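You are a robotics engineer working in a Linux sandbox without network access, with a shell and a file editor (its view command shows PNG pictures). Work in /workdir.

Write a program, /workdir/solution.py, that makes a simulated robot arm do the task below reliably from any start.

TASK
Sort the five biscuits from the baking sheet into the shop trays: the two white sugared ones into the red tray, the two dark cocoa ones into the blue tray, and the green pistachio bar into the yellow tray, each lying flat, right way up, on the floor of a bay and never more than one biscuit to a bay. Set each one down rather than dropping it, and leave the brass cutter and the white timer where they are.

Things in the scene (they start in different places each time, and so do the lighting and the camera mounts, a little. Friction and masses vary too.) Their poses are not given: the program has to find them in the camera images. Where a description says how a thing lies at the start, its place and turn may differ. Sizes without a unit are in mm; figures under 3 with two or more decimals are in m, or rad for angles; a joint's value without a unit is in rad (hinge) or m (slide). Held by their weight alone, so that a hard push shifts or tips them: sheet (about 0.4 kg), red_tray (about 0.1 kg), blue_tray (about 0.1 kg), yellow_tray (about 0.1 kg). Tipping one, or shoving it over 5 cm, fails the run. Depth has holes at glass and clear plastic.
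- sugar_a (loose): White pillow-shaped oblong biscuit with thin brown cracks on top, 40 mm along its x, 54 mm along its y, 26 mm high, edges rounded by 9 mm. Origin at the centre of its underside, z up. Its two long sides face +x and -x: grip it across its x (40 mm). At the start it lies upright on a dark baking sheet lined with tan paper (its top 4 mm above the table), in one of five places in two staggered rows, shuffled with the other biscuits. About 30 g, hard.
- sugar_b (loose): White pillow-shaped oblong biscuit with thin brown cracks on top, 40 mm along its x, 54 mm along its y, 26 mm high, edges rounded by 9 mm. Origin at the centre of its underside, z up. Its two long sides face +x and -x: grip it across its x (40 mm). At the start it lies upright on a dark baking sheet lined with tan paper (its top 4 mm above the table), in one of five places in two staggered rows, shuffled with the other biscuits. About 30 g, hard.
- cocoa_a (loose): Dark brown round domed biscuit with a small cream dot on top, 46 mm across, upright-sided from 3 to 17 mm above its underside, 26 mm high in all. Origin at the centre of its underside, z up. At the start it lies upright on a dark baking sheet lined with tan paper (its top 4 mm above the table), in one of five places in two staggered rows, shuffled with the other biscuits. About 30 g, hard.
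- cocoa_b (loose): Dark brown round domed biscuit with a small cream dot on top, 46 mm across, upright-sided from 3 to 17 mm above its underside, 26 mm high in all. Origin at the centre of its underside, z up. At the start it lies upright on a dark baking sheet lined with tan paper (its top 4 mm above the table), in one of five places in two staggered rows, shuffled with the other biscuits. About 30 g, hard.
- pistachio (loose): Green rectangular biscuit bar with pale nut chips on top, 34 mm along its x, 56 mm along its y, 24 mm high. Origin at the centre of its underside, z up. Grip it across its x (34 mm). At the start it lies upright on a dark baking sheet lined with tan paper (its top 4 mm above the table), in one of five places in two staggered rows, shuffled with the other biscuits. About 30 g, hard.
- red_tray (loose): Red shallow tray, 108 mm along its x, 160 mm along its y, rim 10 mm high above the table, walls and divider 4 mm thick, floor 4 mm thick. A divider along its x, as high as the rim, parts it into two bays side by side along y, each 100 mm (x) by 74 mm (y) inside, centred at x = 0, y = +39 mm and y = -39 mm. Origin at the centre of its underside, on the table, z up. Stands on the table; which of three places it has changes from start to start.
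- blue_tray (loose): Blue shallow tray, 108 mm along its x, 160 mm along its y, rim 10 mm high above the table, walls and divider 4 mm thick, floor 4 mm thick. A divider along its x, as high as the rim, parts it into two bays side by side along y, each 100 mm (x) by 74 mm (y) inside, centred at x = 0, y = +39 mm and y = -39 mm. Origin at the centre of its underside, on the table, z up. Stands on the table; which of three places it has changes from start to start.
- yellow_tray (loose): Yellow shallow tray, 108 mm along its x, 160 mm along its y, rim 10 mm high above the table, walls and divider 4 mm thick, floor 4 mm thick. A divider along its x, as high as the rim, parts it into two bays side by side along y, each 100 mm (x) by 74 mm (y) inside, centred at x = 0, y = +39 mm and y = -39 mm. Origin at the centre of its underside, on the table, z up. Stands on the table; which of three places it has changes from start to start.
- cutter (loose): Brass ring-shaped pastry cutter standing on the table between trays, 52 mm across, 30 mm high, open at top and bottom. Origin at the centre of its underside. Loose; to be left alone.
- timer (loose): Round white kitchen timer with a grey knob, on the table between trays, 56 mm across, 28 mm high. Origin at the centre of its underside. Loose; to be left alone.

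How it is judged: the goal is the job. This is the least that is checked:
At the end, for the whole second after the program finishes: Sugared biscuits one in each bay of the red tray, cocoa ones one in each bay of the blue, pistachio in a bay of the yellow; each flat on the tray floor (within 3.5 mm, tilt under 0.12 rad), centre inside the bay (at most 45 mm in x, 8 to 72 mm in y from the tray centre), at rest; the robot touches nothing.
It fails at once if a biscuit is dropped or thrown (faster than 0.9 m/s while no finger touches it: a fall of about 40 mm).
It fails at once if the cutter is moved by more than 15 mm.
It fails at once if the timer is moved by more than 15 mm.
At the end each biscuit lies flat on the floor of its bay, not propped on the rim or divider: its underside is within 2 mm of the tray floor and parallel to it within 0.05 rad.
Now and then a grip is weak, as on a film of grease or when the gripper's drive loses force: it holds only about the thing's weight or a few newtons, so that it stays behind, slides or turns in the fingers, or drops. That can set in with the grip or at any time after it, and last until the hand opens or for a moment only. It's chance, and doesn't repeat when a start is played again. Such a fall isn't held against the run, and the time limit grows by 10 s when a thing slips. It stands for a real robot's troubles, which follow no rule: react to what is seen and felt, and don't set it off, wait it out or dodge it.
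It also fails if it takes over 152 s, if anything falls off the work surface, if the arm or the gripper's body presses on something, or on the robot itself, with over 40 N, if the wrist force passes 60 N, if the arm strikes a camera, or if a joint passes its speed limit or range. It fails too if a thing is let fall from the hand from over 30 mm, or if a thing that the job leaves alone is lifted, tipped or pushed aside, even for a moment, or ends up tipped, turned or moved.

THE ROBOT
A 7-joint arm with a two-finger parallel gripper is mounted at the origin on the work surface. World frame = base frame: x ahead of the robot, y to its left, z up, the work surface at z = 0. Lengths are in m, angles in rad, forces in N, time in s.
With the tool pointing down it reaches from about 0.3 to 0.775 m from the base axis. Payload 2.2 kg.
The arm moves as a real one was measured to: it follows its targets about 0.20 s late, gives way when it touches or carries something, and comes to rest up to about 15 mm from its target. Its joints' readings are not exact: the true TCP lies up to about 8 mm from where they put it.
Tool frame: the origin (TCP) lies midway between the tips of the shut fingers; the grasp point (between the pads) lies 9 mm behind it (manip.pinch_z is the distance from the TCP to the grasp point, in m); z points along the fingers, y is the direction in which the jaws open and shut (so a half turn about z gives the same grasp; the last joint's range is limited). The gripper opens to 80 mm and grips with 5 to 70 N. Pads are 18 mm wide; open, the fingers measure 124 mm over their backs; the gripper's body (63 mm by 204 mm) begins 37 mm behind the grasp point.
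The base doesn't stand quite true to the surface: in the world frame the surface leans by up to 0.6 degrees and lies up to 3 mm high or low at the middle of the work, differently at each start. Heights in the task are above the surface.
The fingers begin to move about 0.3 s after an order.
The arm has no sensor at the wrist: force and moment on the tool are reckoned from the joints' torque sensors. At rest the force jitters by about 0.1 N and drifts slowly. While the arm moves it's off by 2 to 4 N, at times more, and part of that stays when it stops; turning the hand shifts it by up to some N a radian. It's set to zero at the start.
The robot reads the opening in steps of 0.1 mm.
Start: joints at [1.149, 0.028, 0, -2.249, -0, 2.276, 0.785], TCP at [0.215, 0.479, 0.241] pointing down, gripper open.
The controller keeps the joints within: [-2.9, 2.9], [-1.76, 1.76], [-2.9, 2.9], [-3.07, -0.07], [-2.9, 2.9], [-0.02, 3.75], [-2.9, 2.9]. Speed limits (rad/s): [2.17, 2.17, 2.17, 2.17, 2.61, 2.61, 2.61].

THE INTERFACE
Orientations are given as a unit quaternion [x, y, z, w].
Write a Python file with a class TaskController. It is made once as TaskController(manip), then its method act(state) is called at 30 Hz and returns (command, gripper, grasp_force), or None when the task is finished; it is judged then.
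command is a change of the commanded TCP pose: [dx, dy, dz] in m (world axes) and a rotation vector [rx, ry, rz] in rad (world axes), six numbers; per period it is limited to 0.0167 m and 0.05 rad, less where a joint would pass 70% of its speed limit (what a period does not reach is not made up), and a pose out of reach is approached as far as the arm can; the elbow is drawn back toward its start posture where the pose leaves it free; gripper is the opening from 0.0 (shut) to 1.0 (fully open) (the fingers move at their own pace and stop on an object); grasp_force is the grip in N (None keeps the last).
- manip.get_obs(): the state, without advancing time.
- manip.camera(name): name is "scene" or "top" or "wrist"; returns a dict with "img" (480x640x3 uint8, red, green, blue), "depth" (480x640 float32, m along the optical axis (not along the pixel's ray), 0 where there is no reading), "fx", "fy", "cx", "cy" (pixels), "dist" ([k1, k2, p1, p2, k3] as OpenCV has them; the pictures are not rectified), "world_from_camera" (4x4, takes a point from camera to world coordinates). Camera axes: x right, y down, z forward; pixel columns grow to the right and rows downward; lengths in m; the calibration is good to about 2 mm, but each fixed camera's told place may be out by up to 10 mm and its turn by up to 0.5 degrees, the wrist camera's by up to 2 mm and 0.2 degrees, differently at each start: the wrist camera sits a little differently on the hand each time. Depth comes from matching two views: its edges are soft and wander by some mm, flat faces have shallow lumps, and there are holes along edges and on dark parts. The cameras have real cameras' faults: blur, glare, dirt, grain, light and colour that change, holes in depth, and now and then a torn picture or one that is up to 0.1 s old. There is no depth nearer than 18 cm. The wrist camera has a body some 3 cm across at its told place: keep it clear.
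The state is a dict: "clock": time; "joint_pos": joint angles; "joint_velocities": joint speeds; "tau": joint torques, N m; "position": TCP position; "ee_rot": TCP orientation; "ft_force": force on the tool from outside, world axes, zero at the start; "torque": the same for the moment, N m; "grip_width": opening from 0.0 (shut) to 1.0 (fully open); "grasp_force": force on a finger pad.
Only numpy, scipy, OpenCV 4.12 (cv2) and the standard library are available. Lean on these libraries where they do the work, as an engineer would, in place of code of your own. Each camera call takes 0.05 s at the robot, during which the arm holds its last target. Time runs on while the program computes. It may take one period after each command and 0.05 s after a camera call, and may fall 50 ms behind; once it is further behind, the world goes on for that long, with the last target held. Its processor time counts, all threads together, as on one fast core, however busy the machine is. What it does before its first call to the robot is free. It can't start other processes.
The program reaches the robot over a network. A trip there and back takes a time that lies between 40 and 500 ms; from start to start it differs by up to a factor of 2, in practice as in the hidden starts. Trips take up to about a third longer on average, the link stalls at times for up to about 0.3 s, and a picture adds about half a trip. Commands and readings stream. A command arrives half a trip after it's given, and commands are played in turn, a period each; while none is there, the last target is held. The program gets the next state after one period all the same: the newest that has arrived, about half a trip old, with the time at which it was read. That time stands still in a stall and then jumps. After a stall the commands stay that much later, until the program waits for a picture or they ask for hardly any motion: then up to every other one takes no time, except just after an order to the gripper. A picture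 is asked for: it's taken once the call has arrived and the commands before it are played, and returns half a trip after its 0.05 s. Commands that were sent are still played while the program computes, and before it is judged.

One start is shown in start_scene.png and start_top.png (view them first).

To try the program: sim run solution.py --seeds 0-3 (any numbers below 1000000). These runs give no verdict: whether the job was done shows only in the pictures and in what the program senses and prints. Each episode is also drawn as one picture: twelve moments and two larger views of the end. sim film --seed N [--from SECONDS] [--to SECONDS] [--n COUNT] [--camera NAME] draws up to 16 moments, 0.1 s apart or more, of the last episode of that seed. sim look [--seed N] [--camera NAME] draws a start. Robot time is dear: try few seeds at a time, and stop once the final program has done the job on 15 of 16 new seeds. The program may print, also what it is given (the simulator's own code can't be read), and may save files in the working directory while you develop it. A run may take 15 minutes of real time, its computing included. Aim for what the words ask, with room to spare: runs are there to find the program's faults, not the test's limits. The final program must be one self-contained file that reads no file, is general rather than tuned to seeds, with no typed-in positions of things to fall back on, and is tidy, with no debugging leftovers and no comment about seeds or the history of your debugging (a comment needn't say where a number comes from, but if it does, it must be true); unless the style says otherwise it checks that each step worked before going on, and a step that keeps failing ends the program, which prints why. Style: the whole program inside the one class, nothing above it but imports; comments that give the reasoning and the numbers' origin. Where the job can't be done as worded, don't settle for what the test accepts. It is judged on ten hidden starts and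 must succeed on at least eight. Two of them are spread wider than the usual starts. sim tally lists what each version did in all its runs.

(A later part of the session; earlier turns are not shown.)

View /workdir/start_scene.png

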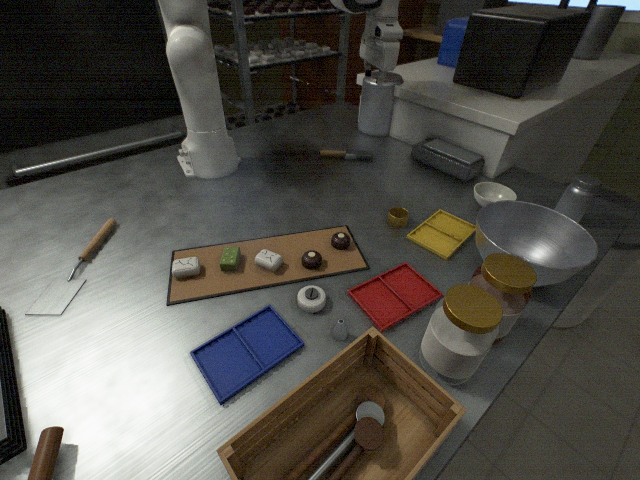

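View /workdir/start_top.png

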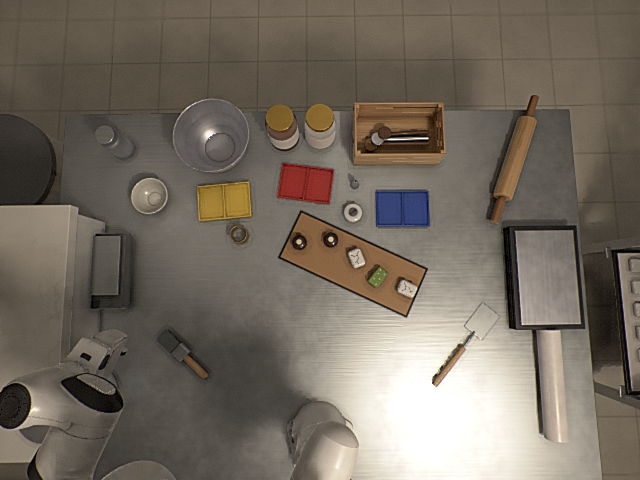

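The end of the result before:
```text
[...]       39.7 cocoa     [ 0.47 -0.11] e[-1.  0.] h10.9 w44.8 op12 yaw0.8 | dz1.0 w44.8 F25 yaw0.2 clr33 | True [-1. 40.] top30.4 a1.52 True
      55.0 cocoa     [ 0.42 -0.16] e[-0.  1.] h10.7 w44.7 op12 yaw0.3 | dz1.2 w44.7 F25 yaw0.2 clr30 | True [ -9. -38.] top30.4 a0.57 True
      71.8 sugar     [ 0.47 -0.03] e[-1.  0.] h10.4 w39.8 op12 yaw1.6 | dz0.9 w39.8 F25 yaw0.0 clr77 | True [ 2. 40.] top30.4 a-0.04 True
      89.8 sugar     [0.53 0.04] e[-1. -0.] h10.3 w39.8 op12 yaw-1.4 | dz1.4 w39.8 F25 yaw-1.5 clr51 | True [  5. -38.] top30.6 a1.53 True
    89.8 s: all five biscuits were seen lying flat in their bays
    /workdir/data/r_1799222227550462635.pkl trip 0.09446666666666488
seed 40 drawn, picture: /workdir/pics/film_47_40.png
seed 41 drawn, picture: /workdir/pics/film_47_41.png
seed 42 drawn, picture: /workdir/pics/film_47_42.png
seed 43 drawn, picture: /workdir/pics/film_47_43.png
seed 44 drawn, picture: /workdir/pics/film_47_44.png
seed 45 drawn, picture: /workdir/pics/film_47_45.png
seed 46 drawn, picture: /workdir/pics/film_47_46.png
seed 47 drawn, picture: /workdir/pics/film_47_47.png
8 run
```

View /workdir/pics/film_47_42.png

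```bash
cd /workdir; sed -n 1,470p solution.py
```

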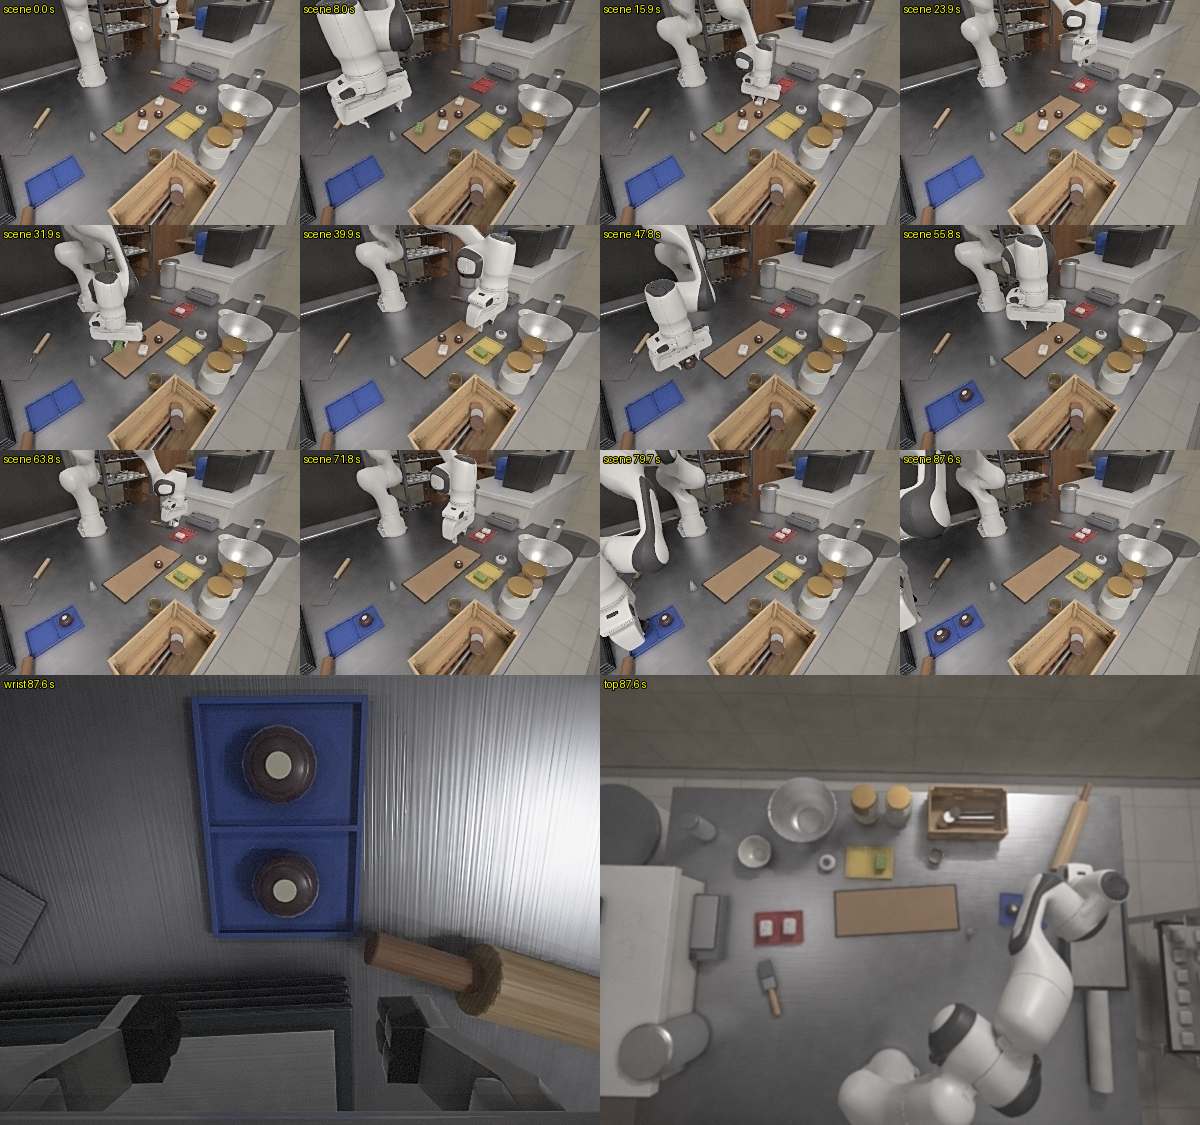

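```text
from itertools import product
from types import SimpleNamespace

import cv2
import numpy as np
from scipy import ndimage
from scipy.optimize import linear_sum_assignment
from scipy.spatial.transform import Rotation


class TaskController:
    """Sorts five biscuits into the bays of three trays.

    The top camera tells what is what and where the tall clutter stands. It is only good to a
    centimetre or two, so every pose that is acted on comes from the wrist camera's depth, which
    still works when its colour picture is nearly black.

    The job is one generator that yields a command per period. Poses are [x, y, z, yaw], with the
    hand pointing down; yaw is the heading of the tool's x axis, across the jaws. Heights of things
    are above the table. Units are m, rad, s and N.
    """

    class Failure(Exception):
        """A step kept failing; the message says why."""

    class Biscuit:
        """What is known of one biscuit."""

        def __init__(self, kind, xy):
            self.kind, self.xy, self.yaw = kind, xy, 0.0
            self.points = xy[None]      # its outline, filled, once the wrist camera has seen it
            self.size = self.top = self.marked = None
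            self.done = False
            self.tries = 0

        def update(self, lump):
            # One that lay in its bay and has been knocked is checked again.
            self.done = self.done and np.linalg.norm(lump.xy - self.xy) < 0.008
            self.xy, self.yaw, self.points = lump.xy, lump.yaw, lump.points
            self.size, self.top, self.marked = lump.size, lump.top, lump.marked

    # Sizes from the task: (width across the jaws, length, height) and the tray for each kind.
    SIZE = {"sugar": (0.040, 0.054, 0.026), "cocoa": (0.046, 0.046, 0.026),
            "pistachio": (0.034, 0.056, 0.024)}
    TRAY_OF = {"sugar": "red", "cocoa": "blue", "pistachio": "yellow"}
    FLOOR = 0.004                       # top of the sheet and of a tray's floor
    TRAY_HALF = np.array([0.054, 0.080])
    BAY_HALF = np.array([0.050, 0.037])
    BAY_OFFSET = 0.039
    MAX_OPENING = 0.080

    # Boxes round the hand for clearance: (centre along tool x, half size along x and y, height of
    # the underside above the TCP).
    HAND = ((0.0, 0.030, 0.048, -0.020),    # the fingertips and a held biscuit, even if it slides 10 mm
            (0.0, 0.032, 0.102, 0.046),     # the body, as the task gives it
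            (0.067, 0.020, 0.025, 0.070),   # the camera, at its told place
            (0.0, 0.055, 0.055, 0.100))     # the wrist, estimated
    FINGER_THICK = 0.016                # near the tip, read from wrist pictures
    FINGER_HALF_WIDTH = 0.011           # the 18 mm pad and 2 mm to spare on each side

    TIP_HEIGHT = 0.010      # tips over a biscuit's underside: on its upright side, 3 mm over a rim
    CARRY_Z = 0.066         # a held biscuit clears the 30 mm things by over 20 mm, the arm's sag
    LOOK_Z = 0.170          # keeps the biscuits' tops outside the wrist camera's blind 18 cm
    SURVEY_Z = 0.240        # the whole sheet fits in the wrist picture
    GRIP_FORCE = 25.0       # ample for 30 g, and the biscuits are hard
    TOUCH_FORCE = 4.0       # above the 2 to 4 N by which the force is off in motion
    BUMP_FORCE = 10.0       # surely a collision, yet far below the 40 N limit
    PERIOD = 1 / 30
    CELL = 0.0015           # height map cell: about two wrist pixels
    TRIES = 4               # per biscuit

    def __init__(self, manip):
        self.manip = manip
        self.state = None
        self.command = None             # the commanded pose
        self.opening = self.MAX_OPENING
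        self.held_height = None         # of the TCP above the held biscuit's underside
        self.trips = []                 # measured round trips of the link
        self.rays = {}
        self.clutter = np.zeros((0, 3))     # points (x, y, height) of all that is to be left alone
        self.trays = {}
        self.biscuits = []
        self.job = self.sort_biscuits()

    def act(self, state):
        self.state = state
        try:
            step = next(self.job)
        except StopIteration:
            return None
        except self.Failure as failure:
            print(f"Gave up at {state['clock']:.1f} s: {failure}")
            return None
        return step, self.opening / self.MAX_OPENING, self.GRIP_FORCE

    # ------------------------------------------------------------------ the job

    def sort_biscuits(self):
        heading = Rotation.from_quat(self.state["ee_rot"]).apply([1, 0, 0])
        self.command = np.r_[self.position(), np.arctan2(heading[1], heading[0])]
        yield from self.survey()
        while waiting := [b for b in self.biscuits if not b.done]:
            biscuit = min(waiting, key=self.order_cost)
            biscuit.tries += 1
            trouble = yield from self.transfer(biscuit)
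            if trouble and biscuit.tries >= self.TRIES:
                raise self.Failure(f"{biscuit.tries} tries at a {biscuit.kind} biscuit failed, last because {trouble}")
            if trouble:
                print(f"{self.state['clock']:.1f} s: trying a {biscuit.kind} biscuit again, because {trouble}")
        for biscuit in self.biscuits:
            if not biscuit.marked:
                raise self.Failure(f"a {biscuit.kind} biscuit shows no markings, so it may be upside down in its bay")
        print(f"{self.state['clock']:.1f} s: all five biscuits were seen lying flat in their bays")

    def survey(self):
        """Finds everything roughly from a fixed camera, then closely from the wrist."""
        for name in ("top", "top", "scene") * 2:
            missing = self.read_layout(name)
            if not missing:
                break
            yield from self.hold(0.1)
        else:
            raise self.Failure("the fixed cameras do not show " + " or ".join(missing))

        shifts, raised = [], []
        for tray in sorted(self.trays.values(), key=lambda t: np.linalg.norm(t.xy - self.command[:2])):
            rough = tray.xy
            view = yield from self.look_at_tray(tray)
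            raised.append(view.points[view.points[:, 2] > 0.018])
            if tray.camera == "top":
                shifts.append(tray.xy - rough)

        # The trays show by how much the top camera is out; the rest of its map moves with them.
        shift = np.mean(shifts, axis=0) if shifts else np.zeros(2)
        self.clutter[:, :2] += shift
        for biscuit in self.biscuits:
            biscuit.xy = biscuit.xy + shift

        places = np.array([b.xy for b in self.biscuits])
        centre, _, row = self.box(places)
        view = yield from self.look(centre, self.wrap(row + np.pi / 2, np.pi), self.SURVEY_Z)
        self.track(view)        # one that is missed here is looked at again before it is gripped

        # The cutter, the timer and other small things only show well in the wrist's pictures.
        raised = self.thin(np.vstack(raised + [view.points[view.points[:, 2] > 0.018]]), 0.006)
        places = np.array([b.xy for b in self.biscuits])
        apart = np.linalg.norm(raised[:, None, :2] - places, axis=2).min(axis=1) > 0.045
        self.clutter = self.thin(np.vstack([self.clutter, raised[apart]]), 0.008)

    def look_at_tray(self, tray):
        for _ in range(3):
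            view = yield from self.look(tray.xy, tray.yaw, self.LOOK_Z + 0.01)
            if self.fit_tray(view, tray):
                return view
        raise self.Failure(f"the wrist camera cannot make out the {tray.colour} tray")

    def order_cost(self, biscuit):
        """One that has been tried comes first, as it may lie in another's way. Hemmed-in biscuits wait
        for their neighbours to go. Short trips come early, which clears the way for the long ones."""
        room = max(room for _, room in self.grips(biscuit, self.others(biscuit)))
        trip = np.linalg.norm(self.tray_of(biscuit).xy - biscuit.xy)
        return trip + 100 * max(0.0, 0.008 - room) - 10 * (biscuit.tries > 0)

    def tray_of(self, biscuit):
        return self.trays[self.TRAY_OF[biscuit.kind]]

    def others(self, biscuit):
        return np.vstack([b.points for b in self.biscuits if b is not biscuit])

    def transfer(self, biscuit):
        """One try at one biscuit. Returns what went wrong, or None."""
        tray = self.tray_of(biscuit)
        _, place_yaw = self.choose_place(biscuit)
        # Looking from straight above, turned as for the grip, makes the arm's and the camera's errors
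        # nearly the same in the picture as in the grip. A surprise is confirmed by a second look.
        for _ in range(2):
            expected = biscuit.xy
            yaw, _ = self.choose_grip(biscuit, self.others(biscuit), place_yaw)
            view = yield from self.look(biscuit.xy, yaw, self.LOOK_Z)
            found = biscuit in self.track(view)
            if found and np.linalg.norm(biscuit.xy - expected) < 0.008:
                break
        if not found:
            yield from self.search(biscuit, [biscuit.xy])
            return "it was not where it had been seen" if self.is_whole(biscuit, biscuit) else "it lies on its side"
        if self.distance_from(tray, biscuit.xy) < 0 and self.fit_tray(view, tray) and self.lies_in_bay(biscuit):
            biscuit.done = True
            return None

        origin = biscuit.xy
        spot, place_yaw = self.choose_place(biscuit)
        trouble = yield from self.pick(biscuit, view, place_yaw)
        if trouble:
            return trouble
        trouble = yield from self.place(biscuit, spot, place_yaw)
        if trouble:
            lost_at = self.position()[:2]
            yield from self.search(biscuit, [lost_at, origin])
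            return trouble

        biscuit.xy = spot
        view = yield from self.look(spot, self.command[3], self.LOOK_Z)
        if not self.fit_tray(view, tray):
            view = yield from self.look_at_tray(tray)
        if biscuit not in self.track(view):
            yield from self.search(biscuit, [spot, (spot + origin) / 2, origin])
            return "it was not where it had been set down"
        biscuit.done = self.lies_in_bay(biscuit)
        return None if biscuit.done else "it does not lie flat and clear in a bay"

    def search(self, biscuit, places):
        """Finds a stray biscuit: a lump of about its size, within reach, that nothing else accounts for."""
        def mismatch(lump):
            return 10 * np.abs(lump.size - self.SIZE[biscuit.kind][:2]).sum() + np.linalg.norm(lump.xy - places[0])

        self.opening = self.MAX_OPENING     # out of the picture
        around = [places[0] + 0.17 * np.array(d) for d in ((-1, 0), (0, 1), (0, -1), (1, 0))]
        others = [b for b in self.biscuits if b is not biscuit]
        known = np.vstack([self.clutter[:, :2]] + [b.points for b in others])
        for xy in places + around:
            xy = xy * np.clip(np.linalg.norm(xy), 0.33, 0.72) / np.linalg.norm(xy)
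            view = yield from self.look(xy, self.command[3], self.LOOK_Z + 0.04)
            strays = [lump for lump in view.lumps if 0.3 < np.linalg.norm(lump.xy) < 0.79
                      and np.linalg.norm(known - lump.xy, axis=1).min() > 0.008]
            if strays:
                biscuit.update(min(strays, key=mismatch))
                self.track(view)
                return
        raise self.Failure(f"a {biscuit.kind} biscuit is lost")

    # ------------------------------------------------------------------ gripping and setting down

    def pick(self, biscuit, view, next_yaw):
        """Closes the fingers on a biscuit that has just been seen. Returns what went wrong, or None."""
        width, _, height = self.SIZE[biscuit.kind]
        obstacles = view.points[view.points[:, 2] > 0.013, :2]      # the tips pass over the 10 mm rims
        own = np.abs(self.to_frame(obstacles, biscuit.xy, biscuit.yaw)) < np.flip(biscuit.size) / 2 + 0.006
        yaw, gap = self.choose_grip(biscuit, obstacles[~own.all(axis=1)], next_yaw)
        self.opening = min(self.MAX_OPENING, width + 2 * gap)
        underside = view.table + biscuit.top - height
        goal = np.r_[biscuit.xy, underside + self.TIP_HEIGHT, yaw]
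        if any(self.distance_from(tray, biscuit.xy) < 0.05 for tray in self.trays.values()):
            goal[2] = max(goal[2], view.table + 0.013)

        # The arm stops some mm off its target; that is put right while the tips are still clear.
        hover = goal + [0, 0, height, 0]
        bumped = self.pressing(self.BUMP_FORCE)
        if abs(yaw - self.command[3]) > 0.3:
            yield from self.travel(np.r_[goal[:2], self.command[2], yaw])
        yield from self.move(hover, speed=0.2, stop=bumped)
        yield from self.home_in(hover, 0.003, 0.006, 1, stop=bumped)
        yield from self.move(self.corrected(goal), speed=0.06, stop=bumped)
        yield from self.home_in(goal, 0.003, 0.0015, 3, stop=bumped)
        if bumped() or abs(self.position()[2] - goal[2]) > 0.004:
            yield from self.lift_off(self.CARRY_Z)
            return "the fingers could not get down beside it"

        yield from self.move_fingers(0.0)
        felt = self.width()
        if abs(felt - width) > 0.004:
            yield from self.let_go(width)
            return f"the fingers closed to {1000 * felt:.0f} mm, not {1000 * width:.0f} mm"
        self.held_height = self.position()[2] - underside
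        return None

    def place(self, biscuit, spot, yaw):
        """Carries the held biscuit to a spot and sets it down. Returns what went wrong, or None."""
        def lost():
            # Narrower than any biscuit any way round. One that has only slid is still set down.
            return self.width() < 0.018

        table = self.tray_of(biscuit).table
        if (yield from self.lift_off(table + self.CARRY_Z, stop=lost)):
            return "it slipped out as it was lifted"
        if (yield from self.travel(np.r_[spot, table + self.CARRY_Z, yaw], biscuit, stop=lost)):
            return "it slipped out on the way"
        goal = np.r_[spot, table + self.FLOOR + self.held_height, yaw]
        hover = goal + [0, 0, 0.020, 0]
        yield from self.move(hover, speed=0.12, stop=lost)
        yield from self.home_in(hover, 0.006, 0.006, 1, stop=lost)
        if lost():
            return "it slipped out over the tray"

        # The arm's error changes as it sinks, so it is measured once more just over the floor.
        rest = self.state["ft_force"][2]
        touched = self.pressing(self.TOUCH_FORCE)
        near = goal + [0, 0, 0.007, 0]
        yield from self.move(self.corrected(near), speed=0.04, stop=touched)
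        yield from self.settle()
        # Down until the floor is felt, or to the height at which it was seen. No lower: a weak grip
        # slides rather than pushing back, and tips that open inside a bay wedge against its walls.
        target = self.corrected(goal) - [0, 0, 0.001, 0]
        lowest = target[2] - 0.001
        for _ in range(4):
            above = self.position()[2] - goal[2]
            if self.state["ft_force"][2] - rest > 0.8 * self.TOUCH_FORCE or above < 0.001:
                break
            yield from self.move(target, speed=0.03, stop=self.pressing(self.TOUCH_FORCE))
            yield from self.settle()
            target = self.command - [0, 0, np.clip(self.position()[2] - goal[2], 0.0, 0.003) + 0.0005, 0]
        # Whatever the command has sunk below that height would be made up once the biscuit is let go.
        yield from self.move(np.r_[self.command[:2], max(self.command[2], lowest), self.command[3]], speed=0.05)
        yield from self.let_go(self.SIZE[biscuit.kind][0])
        return None

    def let_go(self, width):
        """Opens only 7 mm a side, to stay clear of a neighbour, and backs straight up."""
        width = max(self.width(), width)
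        yield from self.move_fingers(width + 0.014)
        if self.state["grasp_force"] > 1.0:         # the fingers' backs press on something
            yield from self.move_fingers((self.width() + width) / 2)
        yield from self.lift_off(self.CARRY_Z)

    def grips(self, biscuit, obstacles):
        """The hand's possible yaws on a biscuit, each with the room to spare on both faces of a finger."""
        count = 24 if biscuit.kind == "cocoa" else 2
        for yaw in biscuit.yaw + np.arange(count) * 2 * np.pi / count:
            yaw = self.wrist_yaw(biscuit.xy, yaw)
            if yaw is None:
                continue
            along, across = np.abs(self.to_frame(obstacles, biscuit.xy, yaw)).T
            free = across[along < self.FINGER_HALF_WIDTH + 0.004].min(initial=1.0)
            yield yaw, min(0.012, (free - self.SIZE[biscuit.kind][0] / 2 - self.FINGER_THICK) / 2)

    def choose_grip(self, biscuit, obstacles, next_yaw):
        """Room comes first, then the least turning. Returns the yaw and the gap to open on each side."""
        def cost(grip):
            yaw, room = grip
            turning = 1.1 * abs(yaw - self.command[3]) + abs(yaw - next_yaw)
            return 0.001 * turning - room - min(self.clearance(np.r_[biscuit.xy, 0.012, yaw]), 0.015)

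        yaw, room = min(self.grips(biscuit, obstacles), key=cost)
        return yaw, max(room, 0.004)

    def choose_place(self, biscuit):
        """A spot in a free bay and the hand's yaw there. Lengthwise in the middle leaves the biscuit most
        room; crosswise, askew or shifted are for keeping the hand and the camera off the clutter."""
        tray = self.tray_of(biscuit)
        others = self.to_frame(self.others(biscuit), tray.xy, tray.yaw)
        free = [bay for bay in (-1, 1)
                if not (np.abs(others - [0, bay * self.BAY_OFFSET]) < self.BAY_HALF - 0.008).all(axis=1).any()]
        if not free:
            raise self.Failure(f"no bay of the {tray.colour} tray is free")
        options = []
        for bay, quarter, skew, shift in product(free, range(4), (0.0, -0.25, 0.25), (0.0, -0.011, 0.011)):
            spot = tray.xy + self.turn(tray.yaw) @ [shift, bay * self.BAY_OFFSET]
            yaw = self.wrist_yaw(spot, tray.yaw + quarter * np.pi / 2 + skew)
            if yaw is None or (quarter % 2 and skew):
                continue
            room = min(self.clearance(np.r_[spot, 0.012, yaw]), 0.030)
            awkward = 0.008 * (quarter % 2) + 0.02 * abs(skew) + 0.35 * abs(shift) + 0.002 * abs(yaw)
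            overreach = max(0.0, np.linalg.norm(spot) - 0.76)
            cost = awkward + overreach - room + 0.01 * np.linalg.norm(spot - biscuit.xy)
            options.append((cost, spot, yaw))
        return min(options, key=lambda option: option[0])[1:]

    def lies_in_bay(self, biscuit):
        """Whether the biscuit was seen alone in a bay of its tray, at the height of one that lies flat
        and over 1 mm clear of the walls, so that it cannot be propped on them."""
        tray = self.tray_of(biscuit)
        width, length, height = self.SIZE[biscuit.kind]
        centre = self.to_frame(biscuit.xy, tray.xy, tray.yaw)
        middle = [0, np.sign(centre[1]) * self.BAY_OFFSET]
        extent = width / 2 if biscuit.kind == "cocoa" else np.abs(self.turn(biscuit.yaw - tray.yaw)) @ [length, width] / 2
        clear = (np.abs(centre - middle) + extent < self.BAY_HALF - 0.001).all()
        alone = not any((np.abs(self.to_frame(b.xy, tray.xy, tray.yaw) - middle) < self.BAY_HALF).all()
                        for b in self.biscuits if b is not biscuit and b.done)
        return bool(clear and alone and abs(biscuit.top - self.FLOOR - height) < 0.0018)

    def distance_from(self, tray, xy):
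        """How far a point lies outside a tray's outline; negative inside."""
        return (np.abs(self.to_frame(xy, tray.xy, tray.yaw)) - self.TRAY_HALF).max()

    # ------------------------------------------------------------------ moving

    def position(self):
        return np.array(self.state["position"])

    def width(self):
        return self.state["grip_width"] * self.MAX_OPENING

    def pressing(self, force):
        """A test for the upward force on the hand having grown by this much from now on."""
        rest = self.state["ft_force"][2]
        peak = 0.0

        def test():
            nonlocal peak
            peak = max(peak, self.state["ft_force"][2] - rest)
            return peak > force
        return test

    def step_to(self, pose):
        change = pose - self.command
        self.command = np.array(pose)
        return np.r_[change[:3], 0.0, 0.0, change[3]]

    def hold(self, seconds):
        for _ in range(round(seconds / self.PERIOD)):
            yield np.zeros(6)

    def follow(self, path, speed, stop=None):
        """Plays a path of poses with soft ends. Returns True if stop() cut it short."""
        steps = np.diff(path, axis=0)
        last_joint = np.diff(path[:, 3] - np.arctan2(path[:, 1], path[:, 0]))
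        # The rates stay under the interface's 1.5 rad/s and 70% of the last joint's 2.61 rad/s, so
        # that no part of a command is lost.
        spans = np.max([np.linalg.norm(steps[:, :3], axis=1) / speed, np.abs(steps[:, 3]) / 1.4,
                        np.abs(last_joint) / 1.65], axis=0) + 1e-6
        times = np.r_[0, np.cumsum(spans)]
        if times[-1] < 0.002:
            return False
        count = int(np.ceil(times[-1] / self.PERIOD))
        ramp = np.hanning(int(np.clip(30 * speed, 3, 12)) + 2)[1:-1]
        pace = np.convolve(np.ones(count), ramp)
        for t in np.cumsum(pace) / pace.sum() * times[-1]:
            if stop and stop():
                return True
            yield self.step_to(np.array([np.interp(t, times, axis) for axis in path.T]))
        return False

    def move(self, goal, speed, stop=None):
        return (yield from self.follow(np.array([self.command, goal]), speed, stop))

    def rise(self, z, stop=None):
        goal = self.command.copy()
        goal[2] = max(z, goal[2])
        return (yield from self.move(goal, 0.2, stop))

    def lift_off(self, z, stop=None):
        """Rises straight. The joints' friction changes sides as the arm turns back, and the hand swings
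        some 8 mm away from the base; so the correction made on the way down is taken out, and the
        command leans 4 mm the other way."""
        xy = self.position()[:2]
        turned = np.r_[xy * (1 - 0.004 / np.linalg.norm(xy)), self.command[2] + 0.010, self.command[3]]
        top = np.r_[turned[:2], max(z, turned[2]), turned[3]]
        return (yield from self.follow(np.array([self.command, turned, top]), 0.12, stop))

    def travel(self, goal, carried=None, stop=None):
        """Crosses the table at a height that clears the clutter. Of several bows of the path and
        timings of the turn it takes the quickest that stays low and does not carry a biscuit over
        other things."""
        start = self.command
        u = np.linspace(0, 1, 25)
        line = start + np.outer(u, goal - start)
        side = self.turn(np.pi / 2) @ (goal - start)[:2]
        below = np.vstack([self.clutter[self.clutter[:, 2] < 0.045, :2], self.others(carried)[::8]])
        options = []
        for bow in (0.0, -0.15, 0.15, -0.3, 0.3) if carried else (0.0,):
            for first, last in ((0, 1), (0, 0.5), (0.5, 1)):
                path = line.copy()
                path[:, :2] += np.outer(4 * u * (1 - u), bow * side)
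                path[:, 3] = np.interp(u, [first, last], [start[3], goal[3]])
                reach = np.linalg.norm(path[:, :2], axis=1)
                if bow and (reach.min() < 0.33 or reach.max() > max(0.74, reach[0], reach[-1])):
                    continue
                lift = max(0.0, (self.safe_z(path) - path[:, 2])[1:-1].max())
                cost = np.maximum(np.linalg.norm(np.diff(path[:, :2], axis=0), axis=1) / 0.35,
                                  np.abs(np.diff(path[:, 3])) / 1.4).sum() + 40 * lift
                if carried:
                    distance = np.linalg.norm(path[:, None, :2] - below, axis=2).min(axis=1)
                    cost += 3 * np.mean(distance < 0.03)
                options.append((cost, lift, path))
        _, lift, path = min(options, key=lambda option: option[0])
        path[:, 2] += lift
        # A biscuit is carried slowly enough that, should it slip, it is unlikely to tumble on landing.
        return (yield from self.follow(np.vstack([start, path, goal]), 0.22 if carried else 0.4, stop))

    def wait_until_steady(self, reading, tolerance, least, stop=None):
        """Waits at least so long, and until a reading has stopped changing. The readings' own clock is
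```

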